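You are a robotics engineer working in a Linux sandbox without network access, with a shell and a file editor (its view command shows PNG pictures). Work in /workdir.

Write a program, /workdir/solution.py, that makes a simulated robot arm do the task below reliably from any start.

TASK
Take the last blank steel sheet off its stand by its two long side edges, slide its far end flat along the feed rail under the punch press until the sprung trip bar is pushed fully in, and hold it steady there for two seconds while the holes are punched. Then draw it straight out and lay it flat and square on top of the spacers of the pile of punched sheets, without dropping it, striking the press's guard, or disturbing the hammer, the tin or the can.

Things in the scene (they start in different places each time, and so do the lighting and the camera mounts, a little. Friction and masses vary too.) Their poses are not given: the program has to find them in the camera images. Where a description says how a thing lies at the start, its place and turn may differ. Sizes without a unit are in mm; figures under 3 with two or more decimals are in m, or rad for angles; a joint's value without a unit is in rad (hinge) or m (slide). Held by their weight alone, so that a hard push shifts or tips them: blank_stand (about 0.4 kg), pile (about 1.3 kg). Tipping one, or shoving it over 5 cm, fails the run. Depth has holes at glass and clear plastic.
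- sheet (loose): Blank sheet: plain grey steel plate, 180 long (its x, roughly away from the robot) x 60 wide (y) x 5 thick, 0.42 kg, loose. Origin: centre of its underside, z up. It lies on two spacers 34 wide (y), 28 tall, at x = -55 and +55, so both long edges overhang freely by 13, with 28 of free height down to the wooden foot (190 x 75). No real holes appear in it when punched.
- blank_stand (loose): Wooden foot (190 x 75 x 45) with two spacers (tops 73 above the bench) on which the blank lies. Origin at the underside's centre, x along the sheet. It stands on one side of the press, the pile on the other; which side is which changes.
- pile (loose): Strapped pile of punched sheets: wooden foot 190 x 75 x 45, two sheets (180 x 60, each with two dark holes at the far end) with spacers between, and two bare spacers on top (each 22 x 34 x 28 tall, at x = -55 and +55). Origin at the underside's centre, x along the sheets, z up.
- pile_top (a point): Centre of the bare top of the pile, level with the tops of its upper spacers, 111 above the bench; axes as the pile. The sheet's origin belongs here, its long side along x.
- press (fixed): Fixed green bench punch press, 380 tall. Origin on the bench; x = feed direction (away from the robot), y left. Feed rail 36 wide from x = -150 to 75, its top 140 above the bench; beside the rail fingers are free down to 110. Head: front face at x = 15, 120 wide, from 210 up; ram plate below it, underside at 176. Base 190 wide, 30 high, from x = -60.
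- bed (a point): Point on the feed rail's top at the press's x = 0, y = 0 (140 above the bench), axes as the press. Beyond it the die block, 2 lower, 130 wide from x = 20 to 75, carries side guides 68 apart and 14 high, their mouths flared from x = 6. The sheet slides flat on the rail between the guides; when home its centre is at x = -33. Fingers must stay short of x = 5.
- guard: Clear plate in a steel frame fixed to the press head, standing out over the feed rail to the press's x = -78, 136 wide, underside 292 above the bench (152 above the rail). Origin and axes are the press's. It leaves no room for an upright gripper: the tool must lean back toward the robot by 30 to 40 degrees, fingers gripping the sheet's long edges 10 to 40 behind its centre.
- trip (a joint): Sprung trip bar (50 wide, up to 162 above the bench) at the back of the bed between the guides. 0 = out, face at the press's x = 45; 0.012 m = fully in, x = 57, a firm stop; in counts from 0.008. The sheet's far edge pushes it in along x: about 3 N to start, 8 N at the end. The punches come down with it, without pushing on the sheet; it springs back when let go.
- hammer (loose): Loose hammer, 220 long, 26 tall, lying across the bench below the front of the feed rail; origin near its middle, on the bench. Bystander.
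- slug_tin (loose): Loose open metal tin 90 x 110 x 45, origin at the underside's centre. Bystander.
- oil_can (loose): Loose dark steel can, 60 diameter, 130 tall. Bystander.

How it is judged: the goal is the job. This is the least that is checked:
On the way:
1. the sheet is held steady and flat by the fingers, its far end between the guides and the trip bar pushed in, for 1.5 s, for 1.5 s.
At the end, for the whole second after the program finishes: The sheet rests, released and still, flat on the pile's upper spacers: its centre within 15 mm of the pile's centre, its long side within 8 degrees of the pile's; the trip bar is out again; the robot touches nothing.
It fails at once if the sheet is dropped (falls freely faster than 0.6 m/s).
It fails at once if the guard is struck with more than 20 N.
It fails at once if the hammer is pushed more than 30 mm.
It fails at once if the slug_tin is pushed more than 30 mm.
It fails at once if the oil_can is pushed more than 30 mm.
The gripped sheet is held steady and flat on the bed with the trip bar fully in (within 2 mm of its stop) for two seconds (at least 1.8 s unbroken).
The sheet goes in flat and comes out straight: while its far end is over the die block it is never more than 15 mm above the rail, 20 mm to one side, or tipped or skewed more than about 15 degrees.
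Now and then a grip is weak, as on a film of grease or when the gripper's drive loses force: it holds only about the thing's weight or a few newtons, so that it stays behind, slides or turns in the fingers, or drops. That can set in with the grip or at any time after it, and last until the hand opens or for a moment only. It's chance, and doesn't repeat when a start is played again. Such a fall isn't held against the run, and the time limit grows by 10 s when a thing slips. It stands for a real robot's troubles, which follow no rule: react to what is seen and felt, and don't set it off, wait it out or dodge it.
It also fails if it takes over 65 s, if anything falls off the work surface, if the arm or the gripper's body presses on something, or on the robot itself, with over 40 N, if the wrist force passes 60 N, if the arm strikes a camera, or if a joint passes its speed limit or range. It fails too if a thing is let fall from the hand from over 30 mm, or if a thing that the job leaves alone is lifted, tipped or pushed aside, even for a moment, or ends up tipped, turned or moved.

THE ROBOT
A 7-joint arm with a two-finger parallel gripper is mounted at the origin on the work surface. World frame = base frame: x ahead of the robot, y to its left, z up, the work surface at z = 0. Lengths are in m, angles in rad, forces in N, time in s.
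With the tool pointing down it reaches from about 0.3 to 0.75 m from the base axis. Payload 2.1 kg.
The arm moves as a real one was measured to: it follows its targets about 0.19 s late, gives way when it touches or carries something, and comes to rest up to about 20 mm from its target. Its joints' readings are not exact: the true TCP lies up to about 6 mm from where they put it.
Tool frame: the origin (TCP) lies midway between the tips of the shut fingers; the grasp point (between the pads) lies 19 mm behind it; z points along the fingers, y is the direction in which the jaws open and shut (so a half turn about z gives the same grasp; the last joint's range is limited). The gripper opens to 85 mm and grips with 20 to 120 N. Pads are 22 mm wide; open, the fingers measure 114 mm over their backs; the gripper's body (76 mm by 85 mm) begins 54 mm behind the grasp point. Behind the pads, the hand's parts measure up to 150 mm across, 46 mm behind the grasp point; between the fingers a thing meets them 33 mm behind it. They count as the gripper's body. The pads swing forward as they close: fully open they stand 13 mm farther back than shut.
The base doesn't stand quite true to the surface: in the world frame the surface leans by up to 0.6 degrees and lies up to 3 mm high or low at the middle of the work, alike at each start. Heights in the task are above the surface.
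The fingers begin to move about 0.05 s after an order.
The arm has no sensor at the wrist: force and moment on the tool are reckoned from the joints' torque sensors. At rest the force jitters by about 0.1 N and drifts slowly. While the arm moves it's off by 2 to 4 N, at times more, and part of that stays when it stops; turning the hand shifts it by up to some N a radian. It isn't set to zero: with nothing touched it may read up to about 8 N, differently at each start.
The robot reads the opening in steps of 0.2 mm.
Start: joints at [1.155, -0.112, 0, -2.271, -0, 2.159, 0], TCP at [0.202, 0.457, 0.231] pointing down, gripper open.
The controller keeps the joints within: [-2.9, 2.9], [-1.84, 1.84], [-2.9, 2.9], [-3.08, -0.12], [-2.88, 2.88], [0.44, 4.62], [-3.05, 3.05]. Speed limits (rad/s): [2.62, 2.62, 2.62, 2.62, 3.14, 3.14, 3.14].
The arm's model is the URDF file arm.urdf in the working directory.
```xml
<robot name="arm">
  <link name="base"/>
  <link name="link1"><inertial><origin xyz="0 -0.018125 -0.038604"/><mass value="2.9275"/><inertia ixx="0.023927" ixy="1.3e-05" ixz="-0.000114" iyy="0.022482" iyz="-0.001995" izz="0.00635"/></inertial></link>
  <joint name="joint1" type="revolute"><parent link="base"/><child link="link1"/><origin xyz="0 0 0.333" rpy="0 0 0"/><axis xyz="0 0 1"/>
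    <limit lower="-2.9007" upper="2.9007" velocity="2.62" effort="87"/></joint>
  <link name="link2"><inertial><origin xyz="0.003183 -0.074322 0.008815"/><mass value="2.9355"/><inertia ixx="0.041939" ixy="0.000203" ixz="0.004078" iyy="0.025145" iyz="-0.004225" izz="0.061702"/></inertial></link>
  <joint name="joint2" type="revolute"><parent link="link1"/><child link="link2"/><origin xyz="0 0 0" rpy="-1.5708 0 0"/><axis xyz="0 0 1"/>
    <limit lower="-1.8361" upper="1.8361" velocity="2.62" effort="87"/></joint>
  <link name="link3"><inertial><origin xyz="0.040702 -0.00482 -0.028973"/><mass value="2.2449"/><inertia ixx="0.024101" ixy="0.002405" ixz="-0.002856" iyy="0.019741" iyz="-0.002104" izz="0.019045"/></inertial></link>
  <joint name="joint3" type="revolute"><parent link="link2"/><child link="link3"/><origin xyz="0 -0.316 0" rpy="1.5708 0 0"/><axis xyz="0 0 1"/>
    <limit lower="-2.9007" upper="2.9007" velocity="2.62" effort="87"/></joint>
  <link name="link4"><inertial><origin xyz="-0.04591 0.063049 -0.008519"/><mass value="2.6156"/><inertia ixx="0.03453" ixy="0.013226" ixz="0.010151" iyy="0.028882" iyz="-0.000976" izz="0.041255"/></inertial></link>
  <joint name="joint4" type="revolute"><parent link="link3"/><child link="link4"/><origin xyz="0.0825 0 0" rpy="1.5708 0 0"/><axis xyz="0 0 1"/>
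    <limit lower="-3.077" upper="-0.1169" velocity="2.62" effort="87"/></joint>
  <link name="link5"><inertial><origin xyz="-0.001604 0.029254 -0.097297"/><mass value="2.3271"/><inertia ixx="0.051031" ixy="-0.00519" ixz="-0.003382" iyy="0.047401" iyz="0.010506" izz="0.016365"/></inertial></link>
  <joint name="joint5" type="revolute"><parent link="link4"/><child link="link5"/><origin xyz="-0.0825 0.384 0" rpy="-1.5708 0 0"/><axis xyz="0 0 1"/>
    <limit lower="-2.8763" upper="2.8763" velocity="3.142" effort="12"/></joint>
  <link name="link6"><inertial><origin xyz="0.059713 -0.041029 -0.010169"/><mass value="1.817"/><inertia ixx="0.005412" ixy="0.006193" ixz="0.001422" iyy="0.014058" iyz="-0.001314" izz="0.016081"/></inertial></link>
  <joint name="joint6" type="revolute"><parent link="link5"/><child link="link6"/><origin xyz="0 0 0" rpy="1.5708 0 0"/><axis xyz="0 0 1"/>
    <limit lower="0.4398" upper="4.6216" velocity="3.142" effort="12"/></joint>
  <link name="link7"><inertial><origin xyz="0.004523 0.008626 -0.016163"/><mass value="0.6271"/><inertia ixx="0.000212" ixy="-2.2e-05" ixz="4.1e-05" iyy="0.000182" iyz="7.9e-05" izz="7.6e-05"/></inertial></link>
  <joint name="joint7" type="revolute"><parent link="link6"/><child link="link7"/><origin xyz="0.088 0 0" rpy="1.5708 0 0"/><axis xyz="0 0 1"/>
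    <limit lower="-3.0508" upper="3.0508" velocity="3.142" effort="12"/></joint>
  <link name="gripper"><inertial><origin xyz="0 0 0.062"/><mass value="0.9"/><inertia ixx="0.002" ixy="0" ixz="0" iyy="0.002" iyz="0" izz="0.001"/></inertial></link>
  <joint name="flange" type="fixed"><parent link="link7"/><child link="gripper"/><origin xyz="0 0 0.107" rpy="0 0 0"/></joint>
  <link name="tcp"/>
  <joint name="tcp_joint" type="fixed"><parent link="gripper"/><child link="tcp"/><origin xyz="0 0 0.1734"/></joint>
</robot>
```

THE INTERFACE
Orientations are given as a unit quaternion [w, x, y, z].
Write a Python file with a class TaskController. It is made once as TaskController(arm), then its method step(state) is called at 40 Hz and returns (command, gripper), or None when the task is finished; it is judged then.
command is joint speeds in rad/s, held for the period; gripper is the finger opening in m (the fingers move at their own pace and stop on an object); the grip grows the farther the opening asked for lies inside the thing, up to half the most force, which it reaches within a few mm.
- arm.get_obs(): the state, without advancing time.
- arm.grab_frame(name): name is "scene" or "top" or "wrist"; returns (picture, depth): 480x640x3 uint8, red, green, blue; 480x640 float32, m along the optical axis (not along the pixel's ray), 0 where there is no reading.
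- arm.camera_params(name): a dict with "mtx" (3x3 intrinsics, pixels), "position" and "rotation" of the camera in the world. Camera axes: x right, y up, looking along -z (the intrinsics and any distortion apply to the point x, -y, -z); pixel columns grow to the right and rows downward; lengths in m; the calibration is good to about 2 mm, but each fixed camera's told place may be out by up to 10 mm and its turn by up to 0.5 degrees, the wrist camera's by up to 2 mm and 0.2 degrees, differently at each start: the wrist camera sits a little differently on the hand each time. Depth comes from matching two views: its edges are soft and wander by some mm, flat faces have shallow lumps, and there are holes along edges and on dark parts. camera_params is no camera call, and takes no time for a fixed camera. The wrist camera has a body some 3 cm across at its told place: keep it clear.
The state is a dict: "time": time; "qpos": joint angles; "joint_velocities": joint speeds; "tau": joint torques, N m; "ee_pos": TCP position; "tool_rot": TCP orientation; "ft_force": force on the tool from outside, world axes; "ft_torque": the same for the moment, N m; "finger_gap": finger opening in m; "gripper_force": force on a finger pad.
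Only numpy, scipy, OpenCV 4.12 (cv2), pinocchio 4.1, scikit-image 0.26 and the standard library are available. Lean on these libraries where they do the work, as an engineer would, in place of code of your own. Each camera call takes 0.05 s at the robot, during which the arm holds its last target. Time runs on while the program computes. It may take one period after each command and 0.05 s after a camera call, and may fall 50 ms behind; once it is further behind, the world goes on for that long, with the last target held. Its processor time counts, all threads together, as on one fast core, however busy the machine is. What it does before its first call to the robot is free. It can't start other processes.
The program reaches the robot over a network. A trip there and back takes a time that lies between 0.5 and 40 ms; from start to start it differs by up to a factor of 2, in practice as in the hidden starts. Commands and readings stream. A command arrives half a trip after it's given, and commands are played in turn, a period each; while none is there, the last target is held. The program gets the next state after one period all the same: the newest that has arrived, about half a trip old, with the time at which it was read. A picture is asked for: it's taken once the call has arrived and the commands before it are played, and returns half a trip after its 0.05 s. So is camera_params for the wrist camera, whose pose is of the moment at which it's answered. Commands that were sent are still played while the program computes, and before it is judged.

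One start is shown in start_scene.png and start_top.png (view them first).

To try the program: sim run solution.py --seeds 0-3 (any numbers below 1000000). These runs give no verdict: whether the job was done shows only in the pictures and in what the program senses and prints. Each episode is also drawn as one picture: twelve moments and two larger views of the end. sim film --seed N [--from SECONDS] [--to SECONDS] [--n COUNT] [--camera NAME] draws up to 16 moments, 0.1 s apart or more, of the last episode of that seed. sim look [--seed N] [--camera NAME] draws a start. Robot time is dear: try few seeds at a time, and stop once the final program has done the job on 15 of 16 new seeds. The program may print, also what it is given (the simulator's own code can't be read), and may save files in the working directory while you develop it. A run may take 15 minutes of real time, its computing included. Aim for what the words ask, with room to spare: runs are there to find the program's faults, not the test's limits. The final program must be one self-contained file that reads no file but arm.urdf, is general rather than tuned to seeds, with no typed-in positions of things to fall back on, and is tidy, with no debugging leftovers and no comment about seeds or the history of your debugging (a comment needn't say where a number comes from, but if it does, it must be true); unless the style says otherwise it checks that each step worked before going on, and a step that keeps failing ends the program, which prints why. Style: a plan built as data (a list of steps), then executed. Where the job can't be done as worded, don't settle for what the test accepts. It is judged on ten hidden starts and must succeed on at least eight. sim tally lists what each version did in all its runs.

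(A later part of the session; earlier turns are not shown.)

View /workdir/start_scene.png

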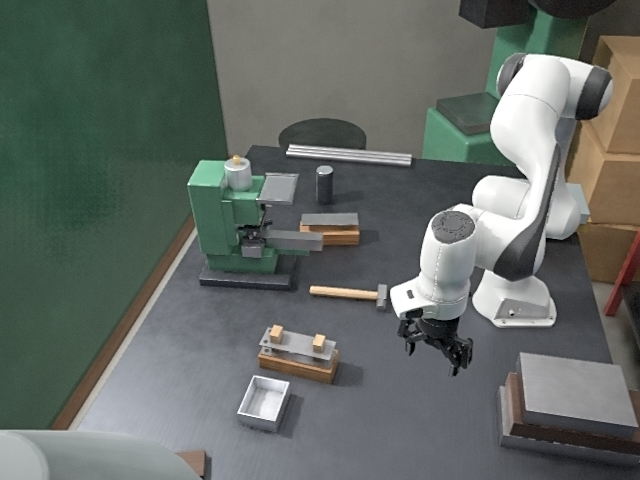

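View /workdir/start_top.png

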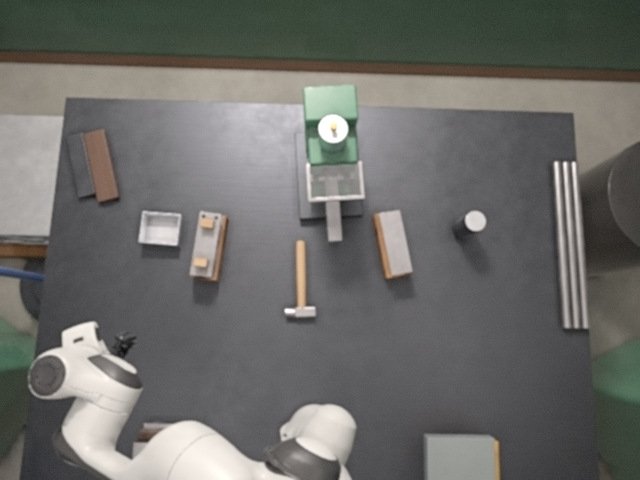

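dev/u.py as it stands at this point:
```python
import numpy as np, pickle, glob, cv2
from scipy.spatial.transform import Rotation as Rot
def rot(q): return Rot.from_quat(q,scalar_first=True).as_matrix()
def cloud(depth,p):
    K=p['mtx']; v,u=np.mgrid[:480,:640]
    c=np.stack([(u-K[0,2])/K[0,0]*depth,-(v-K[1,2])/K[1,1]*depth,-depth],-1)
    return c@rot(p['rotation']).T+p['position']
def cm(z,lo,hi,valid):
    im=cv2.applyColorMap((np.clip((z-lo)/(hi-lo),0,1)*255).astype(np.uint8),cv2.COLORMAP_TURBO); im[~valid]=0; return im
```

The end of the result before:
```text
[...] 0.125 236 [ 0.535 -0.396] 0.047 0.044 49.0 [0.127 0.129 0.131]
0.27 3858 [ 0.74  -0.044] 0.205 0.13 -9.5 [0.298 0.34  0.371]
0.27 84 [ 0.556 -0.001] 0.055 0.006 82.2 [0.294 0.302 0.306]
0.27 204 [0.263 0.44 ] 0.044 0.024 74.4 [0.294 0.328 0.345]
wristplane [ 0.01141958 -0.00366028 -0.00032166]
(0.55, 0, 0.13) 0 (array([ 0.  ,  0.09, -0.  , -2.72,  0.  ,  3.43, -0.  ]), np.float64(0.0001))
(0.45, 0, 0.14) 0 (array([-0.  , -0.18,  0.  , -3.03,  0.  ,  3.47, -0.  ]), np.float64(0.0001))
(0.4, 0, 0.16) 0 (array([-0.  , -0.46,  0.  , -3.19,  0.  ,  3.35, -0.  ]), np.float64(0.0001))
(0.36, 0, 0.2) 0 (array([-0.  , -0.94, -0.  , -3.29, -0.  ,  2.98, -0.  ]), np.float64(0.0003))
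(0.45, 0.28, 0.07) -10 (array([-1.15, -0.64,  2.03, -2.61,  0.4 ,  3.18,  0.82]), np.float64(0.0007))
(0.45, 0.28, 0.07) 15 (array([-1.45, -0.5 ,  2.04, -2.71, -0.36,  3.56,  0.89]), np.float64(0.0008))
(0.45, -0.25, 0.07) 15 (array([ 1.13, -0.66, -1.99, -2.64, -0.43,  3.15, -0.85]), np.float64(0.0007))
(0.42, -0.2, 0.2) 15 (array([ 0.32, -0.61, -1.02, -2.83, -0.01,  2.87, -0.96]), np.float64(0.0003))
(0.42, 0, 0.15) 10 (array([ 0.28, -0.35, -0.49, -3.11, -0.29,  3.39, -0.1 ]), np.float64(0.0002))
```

```bash
cd /workdir/dev; cat > exp1.py <<'E'
import numpy as np, pickle, time, cv2, pinocchio as pin
from scipy import ndimage
from scipy.spatial.transform import Rotation as Rot
DT=.025
def rot(q): return Rot.from_quat(q,scalar_first=True).as_matrix()
def cloud(depth,p):
    K=p['mtx']; v,u=np.mgrid[:480,:640]
    c=np.stack([(u-K[0,2])/K[0,0]*depth,-(v-K[1,2])/K[1,1]*depth,-depth],-1)
    return c@rot(p['rotation']).T+p['position']
def rect(xy):
    (cx,cy),(a,b),ang=cv2.minAreaRect(xy.astype(np.float32))
    ang=np.radians(ang)
    if a<b: a,b,ang=b,a,ang+np.pi/2
    return np.array([cx,cy]),a,b,(ang+np.pi/2)%np.pi-np.pi/2
def TR(yaw,lean): return Rot.from_euler('ZYX',[yaw,-np.radians(lean),np.pi]).as_matrix()
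class TaskController:
    def __init__(s,arm):
        s.m=pin.buildModelFromUrdf('arm.urdf');s.d=s.m.createData();s.f=s.m.getFrameId('tcp')
        s.arm=arm;s.g=s.run();s.log=[];s.fr={};s.bias=np.zeros(7)
    def fk(s,q):
        pin.framesForwardKinematics(s.m,s.d,q);return s.d.oMf[s.f].copy()
    def ik(s,p,R,q):
        q=q.copy();W=np.diag([1,1,.15,1,1,1,1])
        for i in range(30):
            J=pin.computeFrameJacobian(s.m,s.d,q,s.f,pin.LOCAL_WORLD_ALIGNED);T=s.fk(q)
            e=np.r_[p-T.translation,pin.log3(R@T.rotation.T)]
            if abs(e).max()<1e-5:break
            J[:,2]=0
            q=q+J.T@np.linalg.solve(J@J.T+1e-6*np.eye(6),e)
        return q
    def step(s,st):
        s.st=st
        try: next(s.g)
        except StopIteration:
            pickle.dump((s.log,s.fr),open(f'/workdir/data/exp1_{s.tag}.pkl','wb'));return None
        t=s.ref+s.bias;c=(t-s.tgt)/DT;s.tgt=t
        s.log.append(dict(st,ref=s.ref.copy(),tgt=t.copy()))
        return c,.085
    def move(s,p,R,T):
        A=s.fk(s.ref);w=pin.log3(R@A.rotation.T);n=int(T/DT)
        for i in range(1,n+1):
            u=i/n;u=u**3*(10-15*u+6*u*u)
            s.ref=s.ik(A.translation+(p-A.translation)*u,pin.exp3(w*u)@A.rotation,s.ref);yield
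    def wait(s,T,ki=0):
        for i in range(int(T/DT)):
            s.bias=s.bias+ki*DT*(s.ref-s.st['qpos']);yield
    def snap(s,n): s.fr[n]=(s.arm.grab_frame('wrist'),s.arm.camera_params('wrist'),s.st)
    def run(s):
        s.ref=s.st['qpos'].copy();s.tgt=s.ref.copy()
        im,D=s.arm.grab_frame('top');p=s.arm.camera_params('top');P=cloud(D,p);s.fr['top']=((im,D),p,s.st)
        s.tag='%.4f'%p['position'][0]
        ok=(D>0)&(P[...,0]>.3)&(P[...,0]<1.0)&(abs(P[...,1])<.6)
        hs=cv2.medianBlur(np.where(ok,P[...,2],0).astype(np.float32),3);O=[]
        for lo,hi in((.062,.125),(.125,.155)):
            L,n=ndimage.label(ndimage.binary_opening((hs>lo)&(hs<hi)&ok,np.ones((3,3))))
            for i in range(1,n+1):
                k=L==i
                if k.sum()<60: continue
                c,a,b,ang=rect(P[k][:,:2])
                if lo<.1 and a>.15:O.append((np.percentile(hs[k],95),c,ang))
                if lo>.1 and a>.07 and b<.05: rail=(c+(.15-a/2)*np.array([np.cos(ang),np.sin(ang)]),ang)
        O.sort(key=lambda o:o[0]);print(O,rail)
        def at(c,ang,x,z): return np.r_[c+x*np.array([np.cos(ang),np.sin(ang)]),z]
        _,c,a=O[1]
        yield from s.move(at(c,a,-.02,.23),TR(a,15),3);yield from s.wait(.8);s.snap('pile_hi')
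        yield from s.move(at(c,a,-.03,.17),TR(a,35),1.5);yield from s.wait(.8);yield from s.wait(1.5,2);s.snap('pile_lo')
        yield from s.move(at(c,a,-.06,.23),TR(a,25),1)
        c,a=rail
        yield from s.move(at(c,a,-.13,.21),TR(a,25),2);yield from s.wait(.8);s.snap('press_hi')
        yield from s.move(at(c,a,-.10,.18),TR(a,35),1);yield from s.wait(.8);yield from s.wait(1.5,3);s.snap('press_lo')
        yield from s.move(at(c,a,-.07,.17),TR(a,35),2);yield from s.wait(.8)
        yield from s.move(at(c,a,-.13,.21),TR(a,25),1)
        _,c,a=O[0]
        yield from s.move(at(c,a,-.02,.20),TR(a,15),2);yield from s.wait(.8);s.snap('sheet_hi')
        yield from s.move(at(c,a,-.03,.12),TR(a,35),1.5);yield from s.wait(.8);yield from s.wait(1.5,4);s.snap('sheet_lo')
E
cd ..; sim run dev/exp1.py --seeds 1-2; ls data pics
```

```text
seed 1: ran (27.09 s, 0.07 s of it while the program computed)
  peaks (forces smoothed over 0.04 s; joint_speed as a share of its limit): {'wrist_N': 1.66, 'joint_speed': 0.92}
  printed:
    [(np.float32(0.07505366), array([ 0.60210699, -0.28179812]), np.float64(0.05284166420697134)), (np.float32(0.10615822), array([0.49081457, 0.29106754]), np.float64(0.03529347992843701))] (array([0.56970886, 0.07088105]), np.float64(0.1545755621750291))
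seed 2: ran (26.91 s)
  peaks (forces smoothed over 0.04 s; joint_speed as a share of its limit): {'wrist_N': 0.9, 'joint_speed': 0.65}
  printed:
    [(np.float32(0.08267956), array([0.61451846, 0.23505437]), np.float64(0.046369333875481145)), (np.float32(0.11083667), array([ 0.62937784, -0.2282936 ]), np.float64(0.14795352890076297))] (array([0.66138704, 0.02670732]), np.float64(0.020185612574580514))
seed 1 drawn, picture: /workdir/pics/film_6_1.png
seed 2 drawn, picture: /workdir/pics/film_6_2.png
2 run
data:
exp1_0.2721.pkl
exp1_0.2871.pkl
start_1799223039_551.pkl
start_1799223040_287.pkl
start_1799223040_39.pkl
start_1799223041_572.pkl

pics:
film_6_1.png
film_6_2.png
look_1.png
look_2.png
look_3.png
look_4.png
look_5.png
```

```bash
cd /workdir/dev; python3 -c "import matplotlib" ; cat > v2.py <<'E'
from u import *
for j,f in enumerate(sorted(glob.glob('../data/exp1*'))):
    log,fr=pickle.load(open(f,'rb'));rows=[]
    for n in ('pile','press','sheet'):
        r=[]
        for k in ('_hi','_lo'):
            (im,D),p,st=fr[n+k];P=cloud(D,p);r+=[im[...,::-1],cm(P[...,2],0,.2,D>0)]
        rows.append(np.hstack(r))
    cv2.imwrite(f'../m{j}.png',np.vstack(rows))
E
python3 v2.py
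```

View /workdir/m0.png

View /workdir/m1.png

View /workdir/pics/film_6_1.png

```text
Traceback (most recent call last):
  File "<string>", line 1, in <module>
    import matplotlib
ModuleNotFoundError: No module named 'matplotlib'
```

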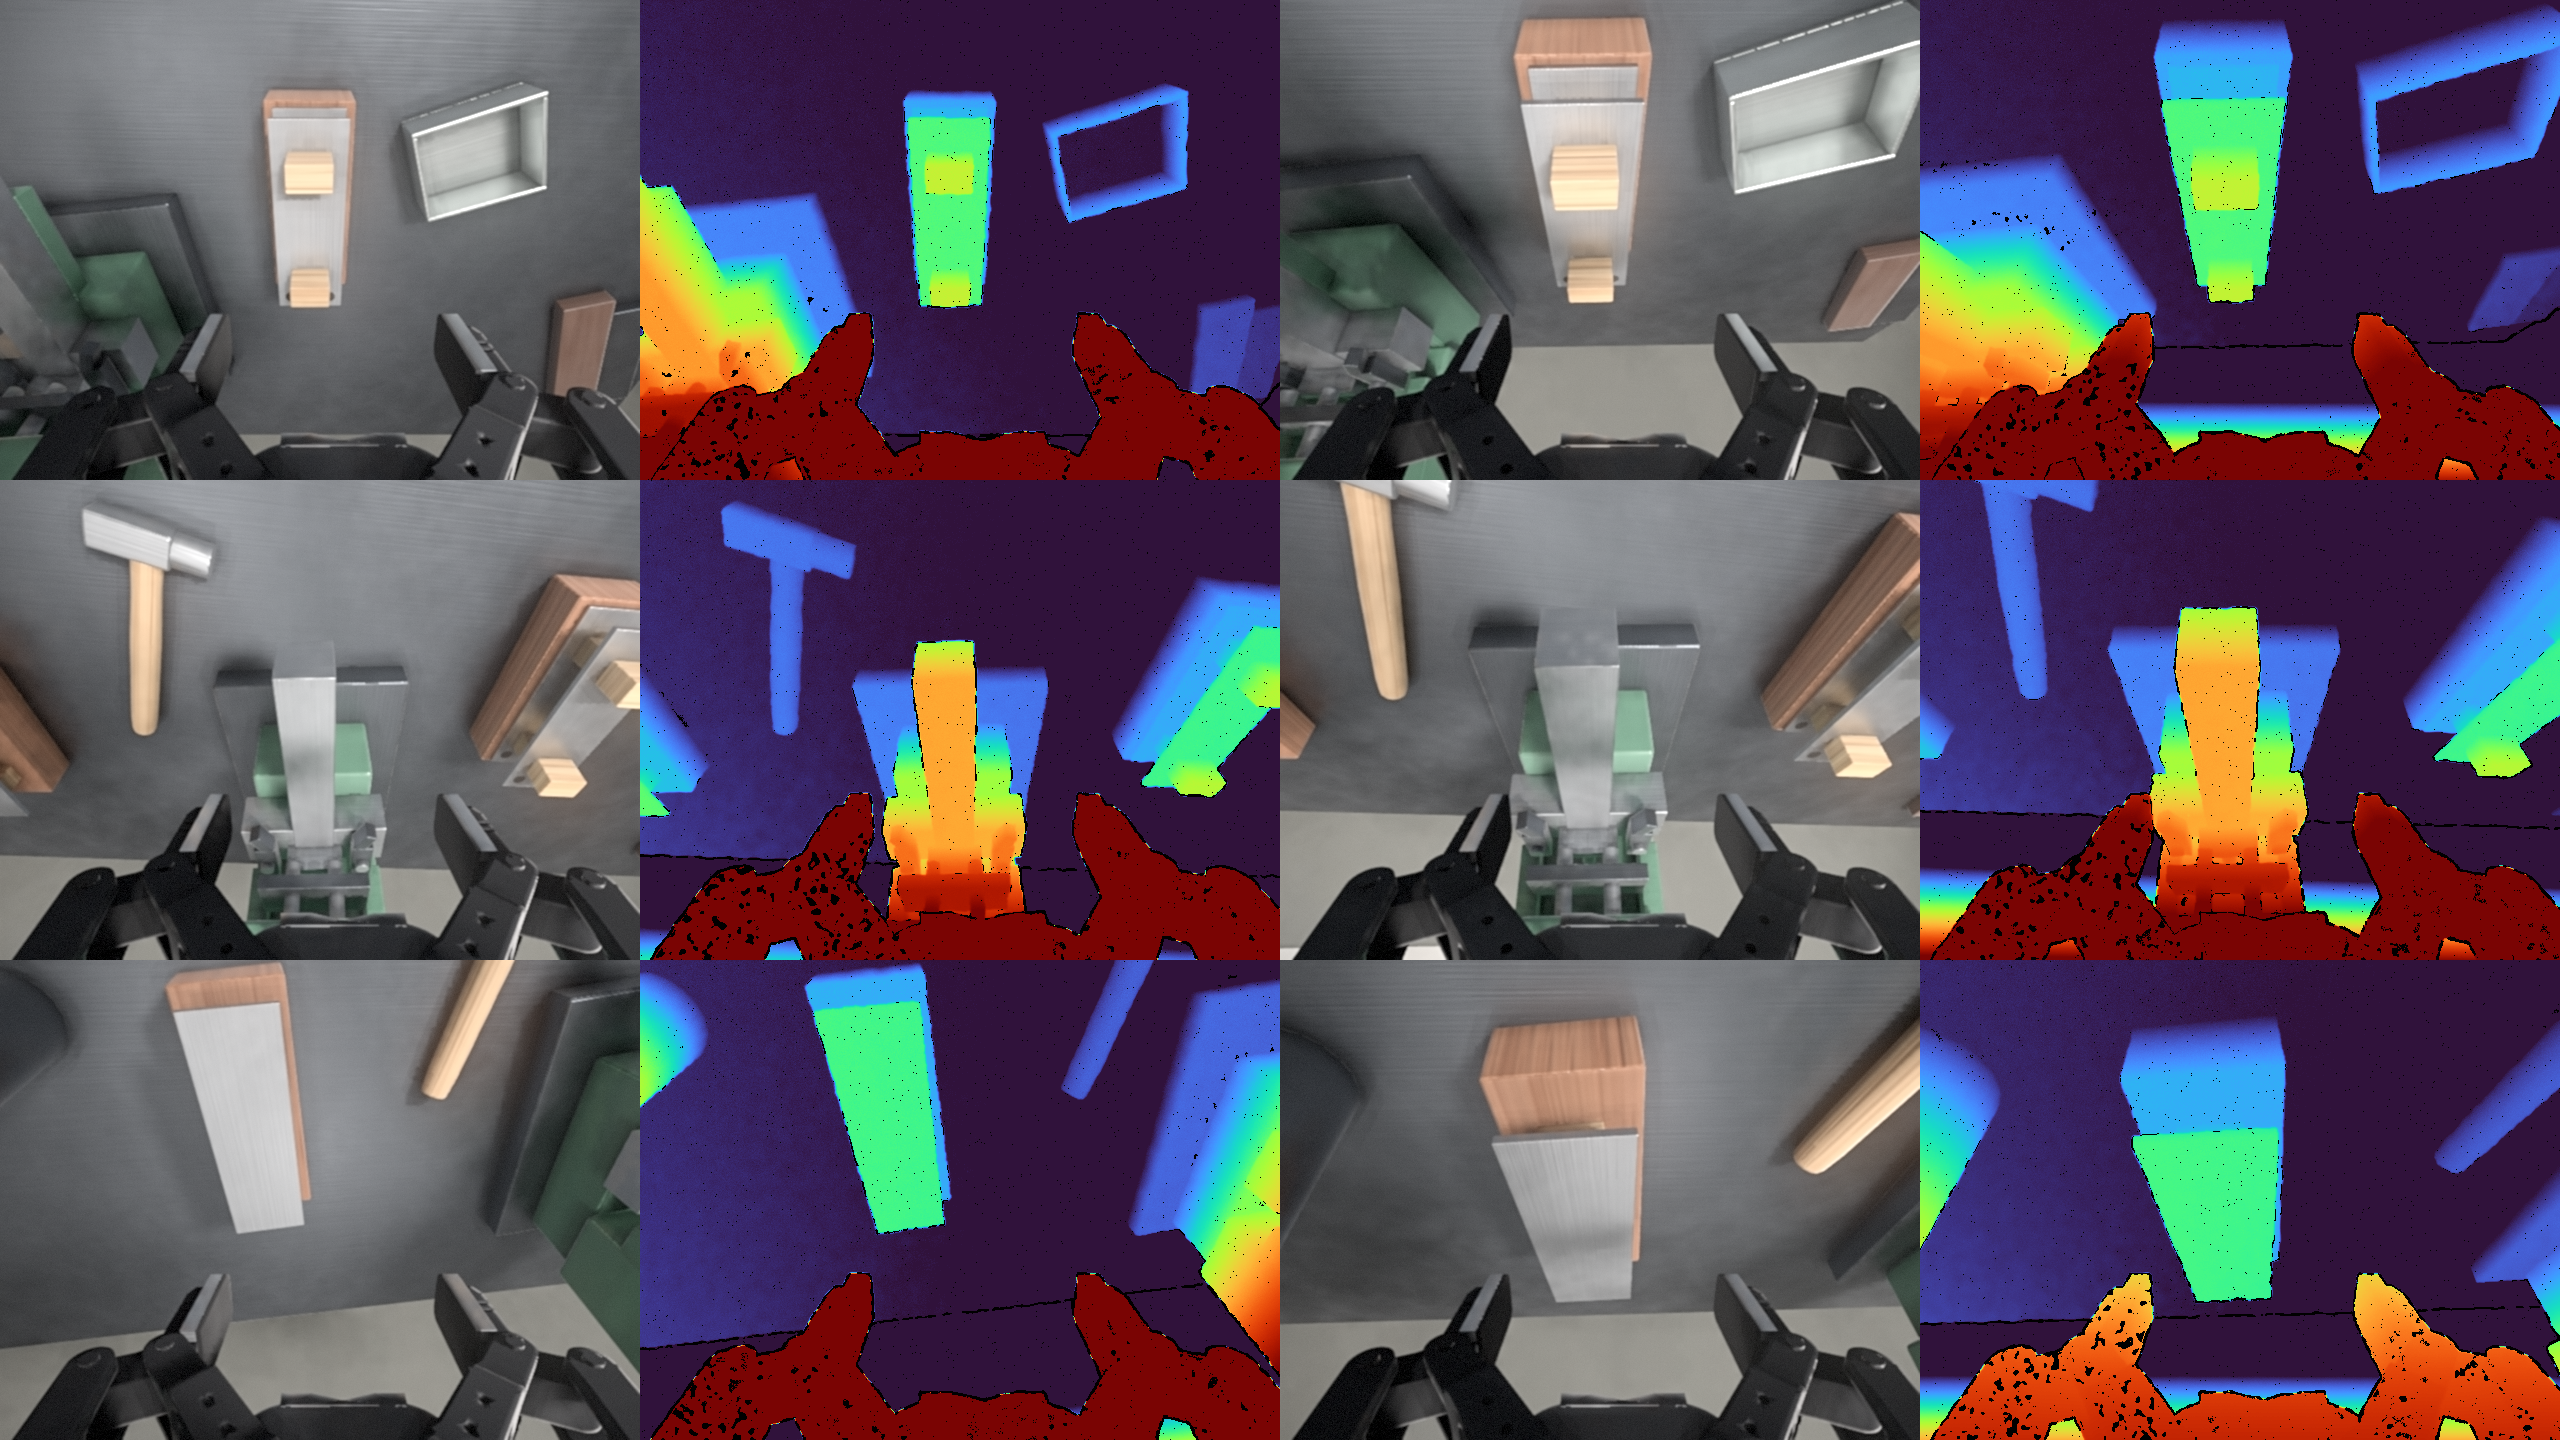

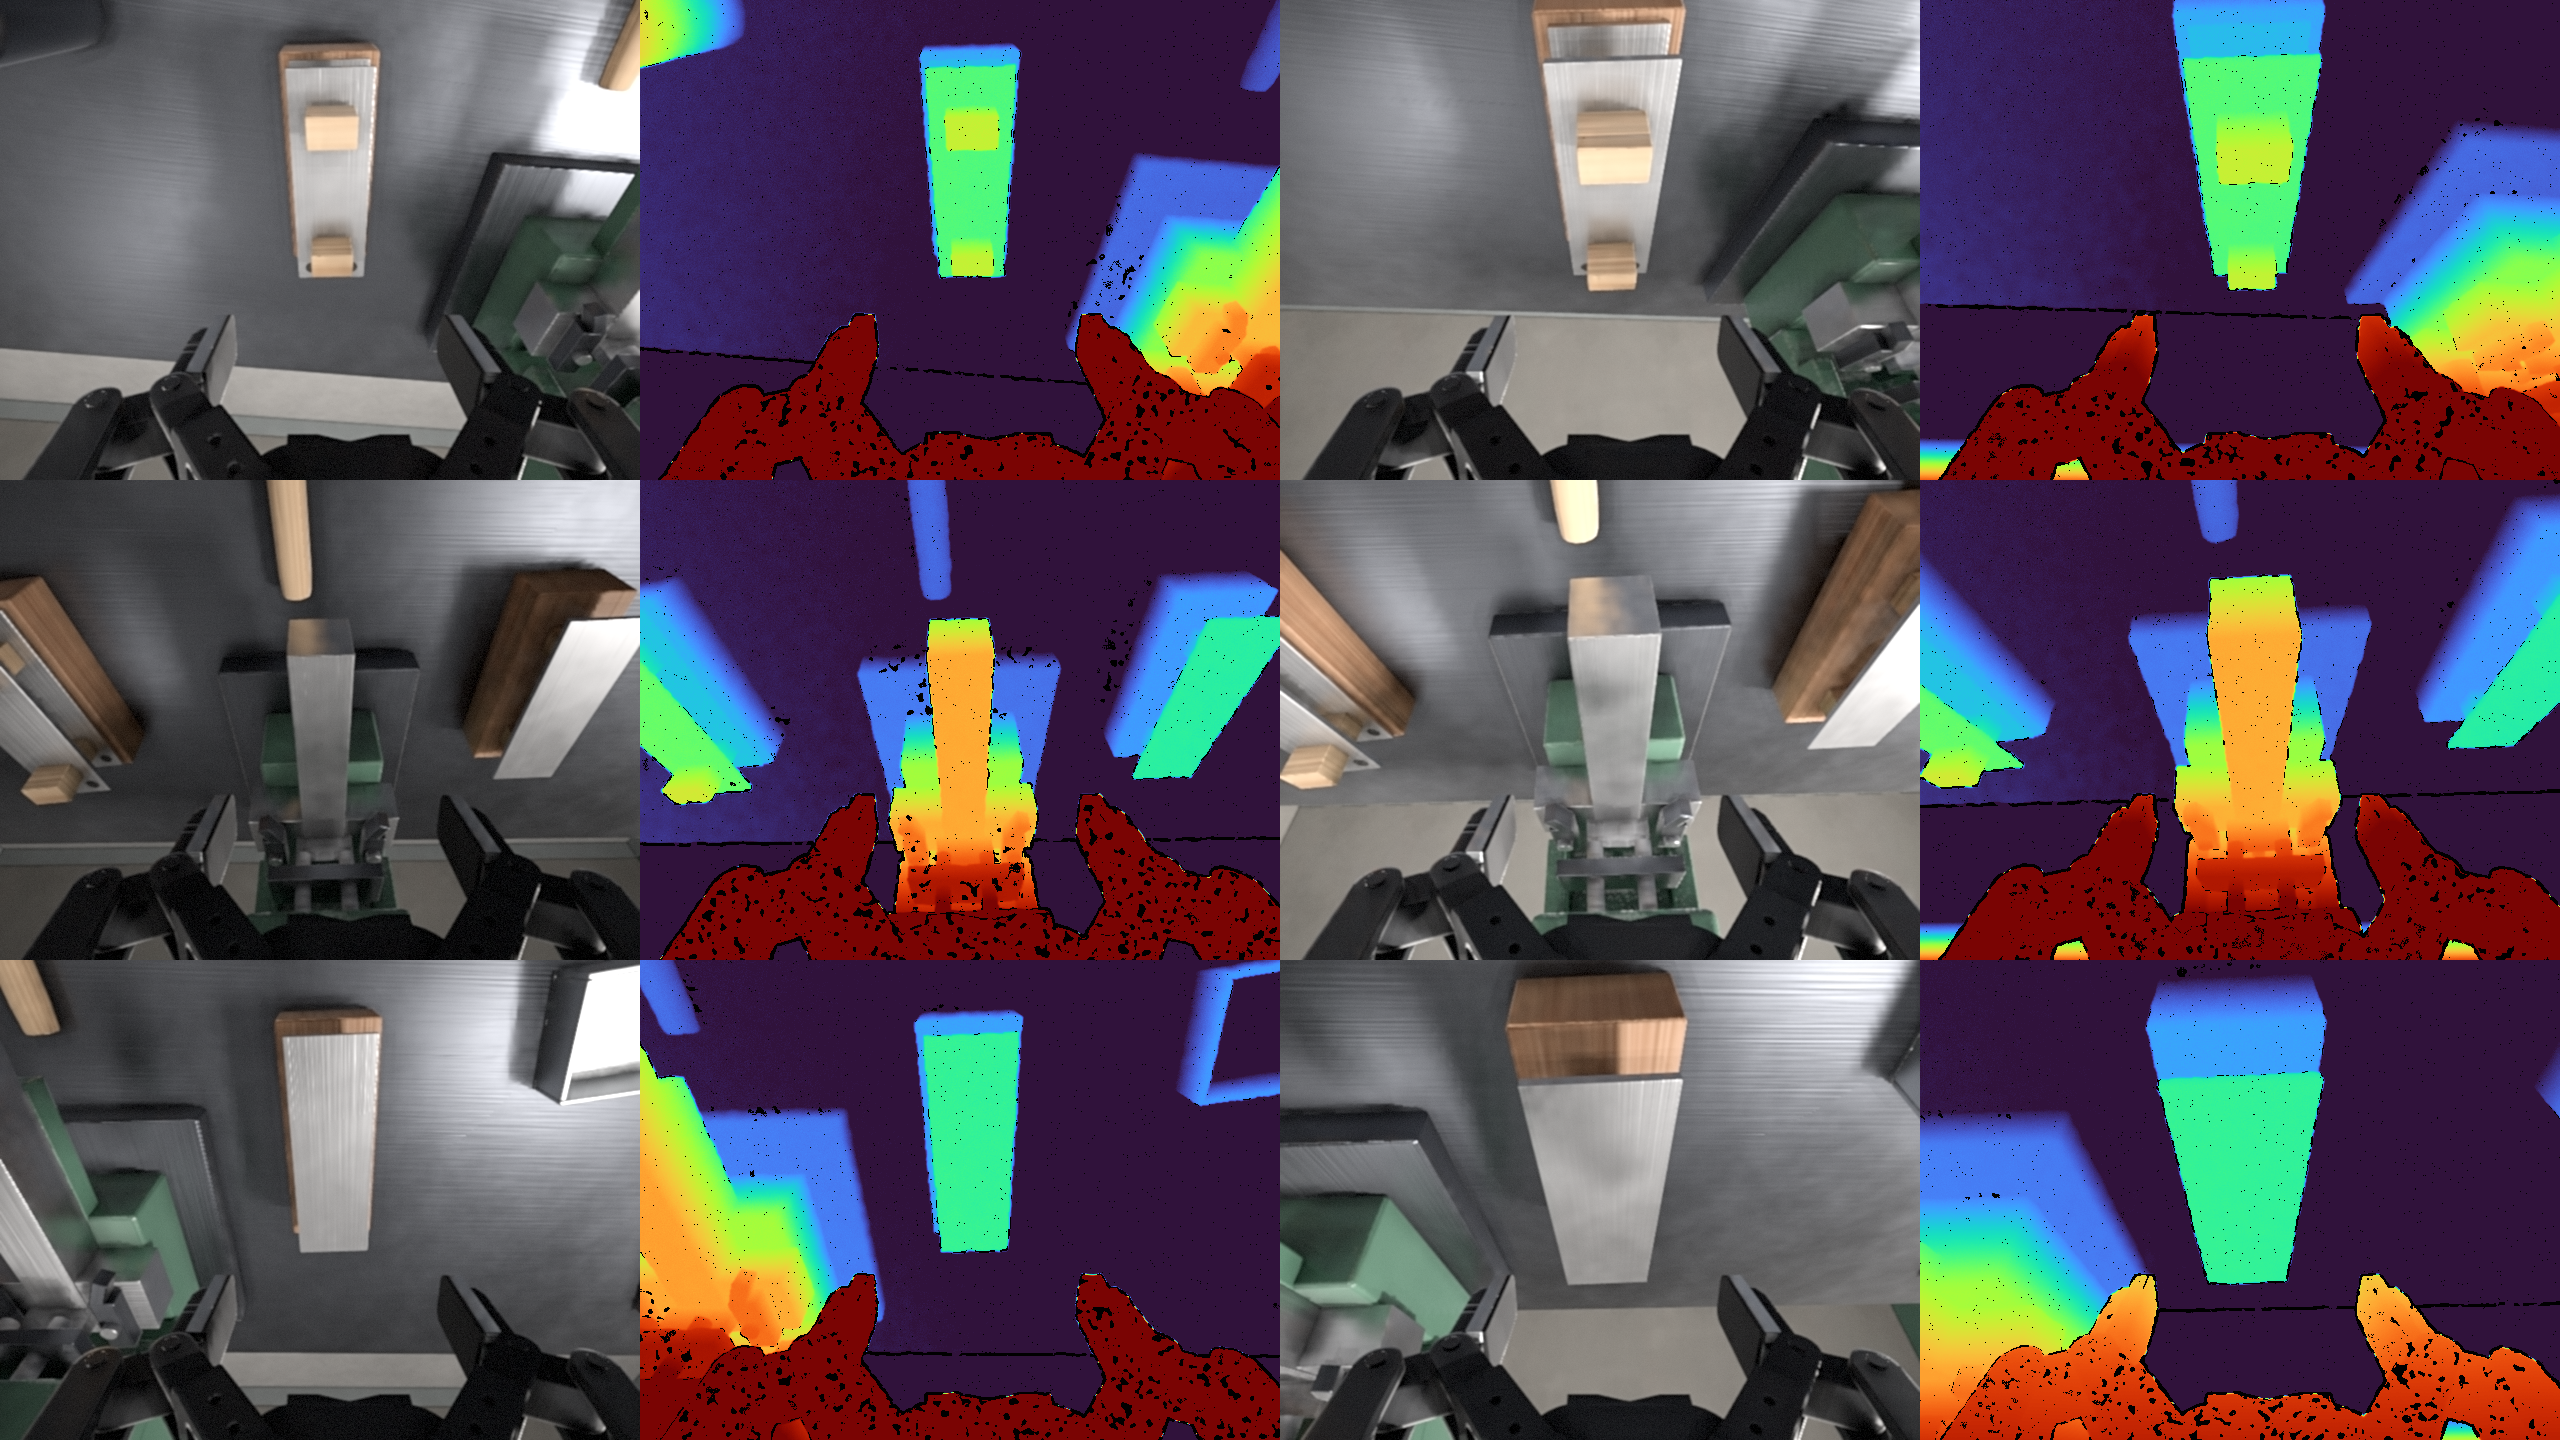

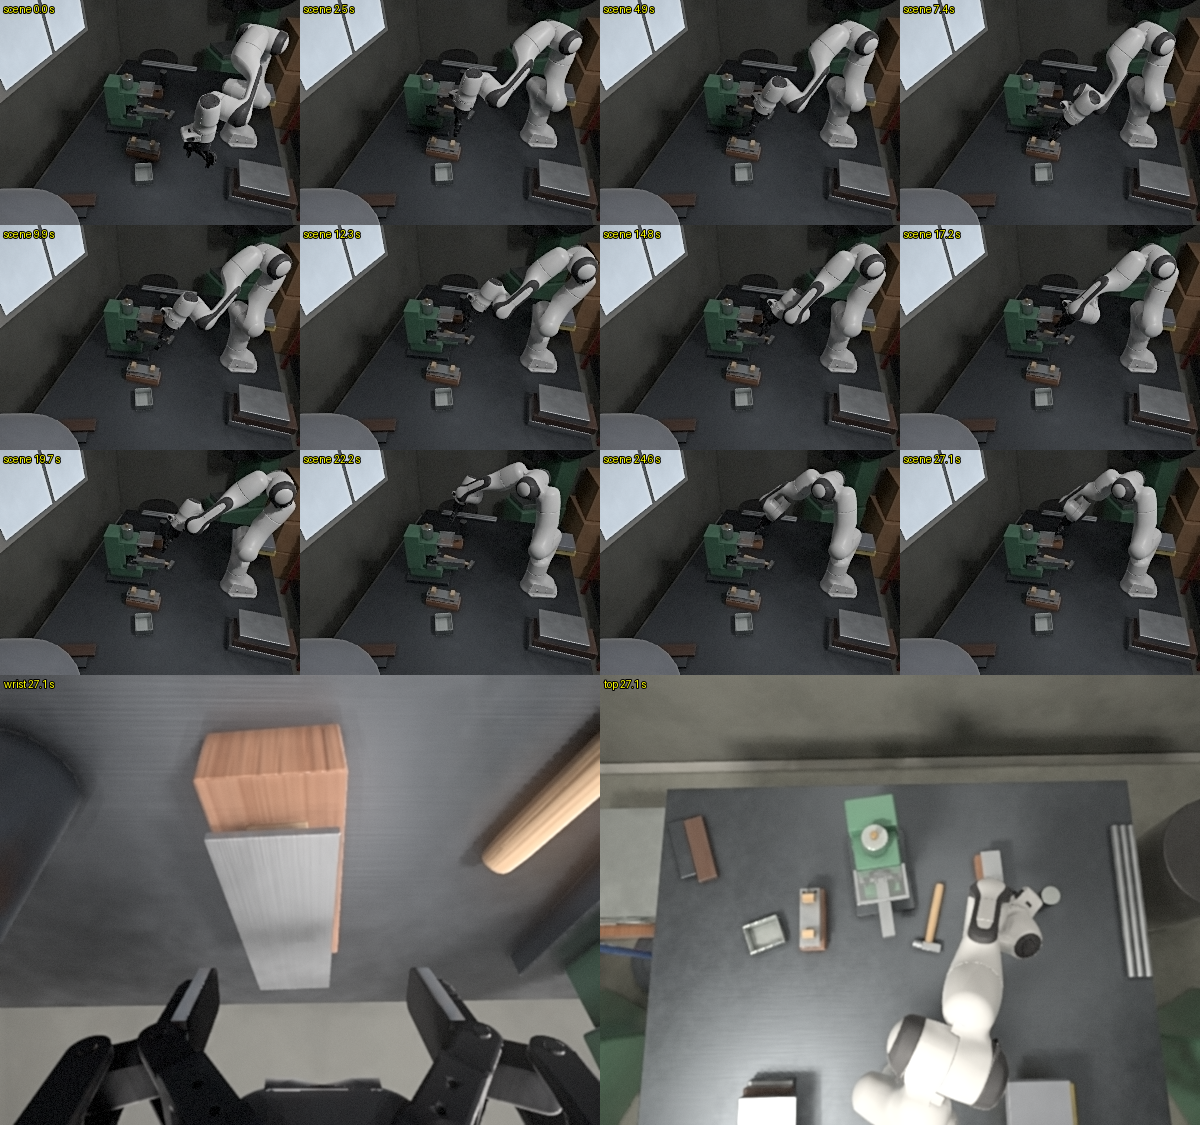

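```bash
cd /workdir/dev; cat >> u.py <<'E'
def plot(panels,path,W=1500,H=190):
    cols=[(0,0,220),(0,150,0),(220,0,0),(0,160,200),(200,0,200),(150,150,0),(0,0,0)];out=[]
    for name,t,Y in panels:
        Y=np.asarray(Y,float).reshape(len(t),-1);t=np.asarray(t);im=np.full((H,W,3),255,np.uint8);lo,hi=np.nanmin(Y),np.nanmax(Y);hi+=1e-9
        X=lambda t_:60+(t_-t[0])/(t[-1]-t[0])*(W-70);Z=lambda y:H-15-(y-lo)/(hi-lo)*(H-30)
        for s in range(int(t[0])+1,int(t[-1])+1):
            cv2.line(im,(int(X(s)),0),(int(X(s)),H),(225,)*3);cv2.putText(im,str(s),(int(X(s)),H-3),0,.35,(0,0,0))
        stp=10**np.floor(np.log10((hi-lo)/2));stp*=(1 if (hi-lo)/stp<8 else 2 if (hi-lo)/stp<14 else 5)
        for y in np.arange(np.ceil(lo/stp)*stp,hi,stp):
            cv2.line(im,(55,int(Z(y))),(W,int(Z(y))),(225,)*3);cv2.putText(im,'%.3g'%round(y,6),(0,int(Z(y))+4),0,.4,(0,0,0))
        for i in range(Y.shape[1]): cv2.polylines(im,[np.c_[X(t),Z(np.nan_to_num(Y[:,i]))].astype(np.int32)],False,cols[i%7],1,16)
        cv2.putText(im,name,(70,12),0,.5,(0,0,0));out.append(im)
    cv2.imwrite(path,np.vstack(out))
import pinocchio as pin
M=pin.buildModelFromUrdf('/workdir/arm.urdf');MD=M.createData();F=M.getFrameId('tcp')
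def fk(q): pin.framesForwardKinematics(M,MD,q);return MD.oMf[F].copy()
def jac(q): return pin.computeFrameJacobian(M,MD,q,F,pin.LOCAL_WORLD_ALIGNED)
E
cat > v3.py <<'E'
from u import *
log,fr=pickle.load(open('../data/exp1_0.2871.pkl','rb'))
g=lambda k:np.array([l[k] for l in log]);t=g('time');q=g('qpos');tg=g('tgt');rf=g('ref')
dl=lambda a:np.array([np.interp(t-.19,t,a[:,i]) for i in range(7)]).T
plot([('q',t,q),('tgt(delay)-q',t,dl(tg)-q),('ref(delay)-q',t,dl(rf)-q),('cart err mm',t,[(fk(a).translation-fk(b).translation)*1e3 for a,b in zip(dl(rf),q)]),('F',t,g('ft_force')),('M',t,g('ft_torque')),('ee-fk',t,[(fk(a).translation-b)*1e3 for a,b in zip(q,g('ee_pos'))])],'../m.png',H=220)
E
python3 v3.py
```

View /workdir/m.png

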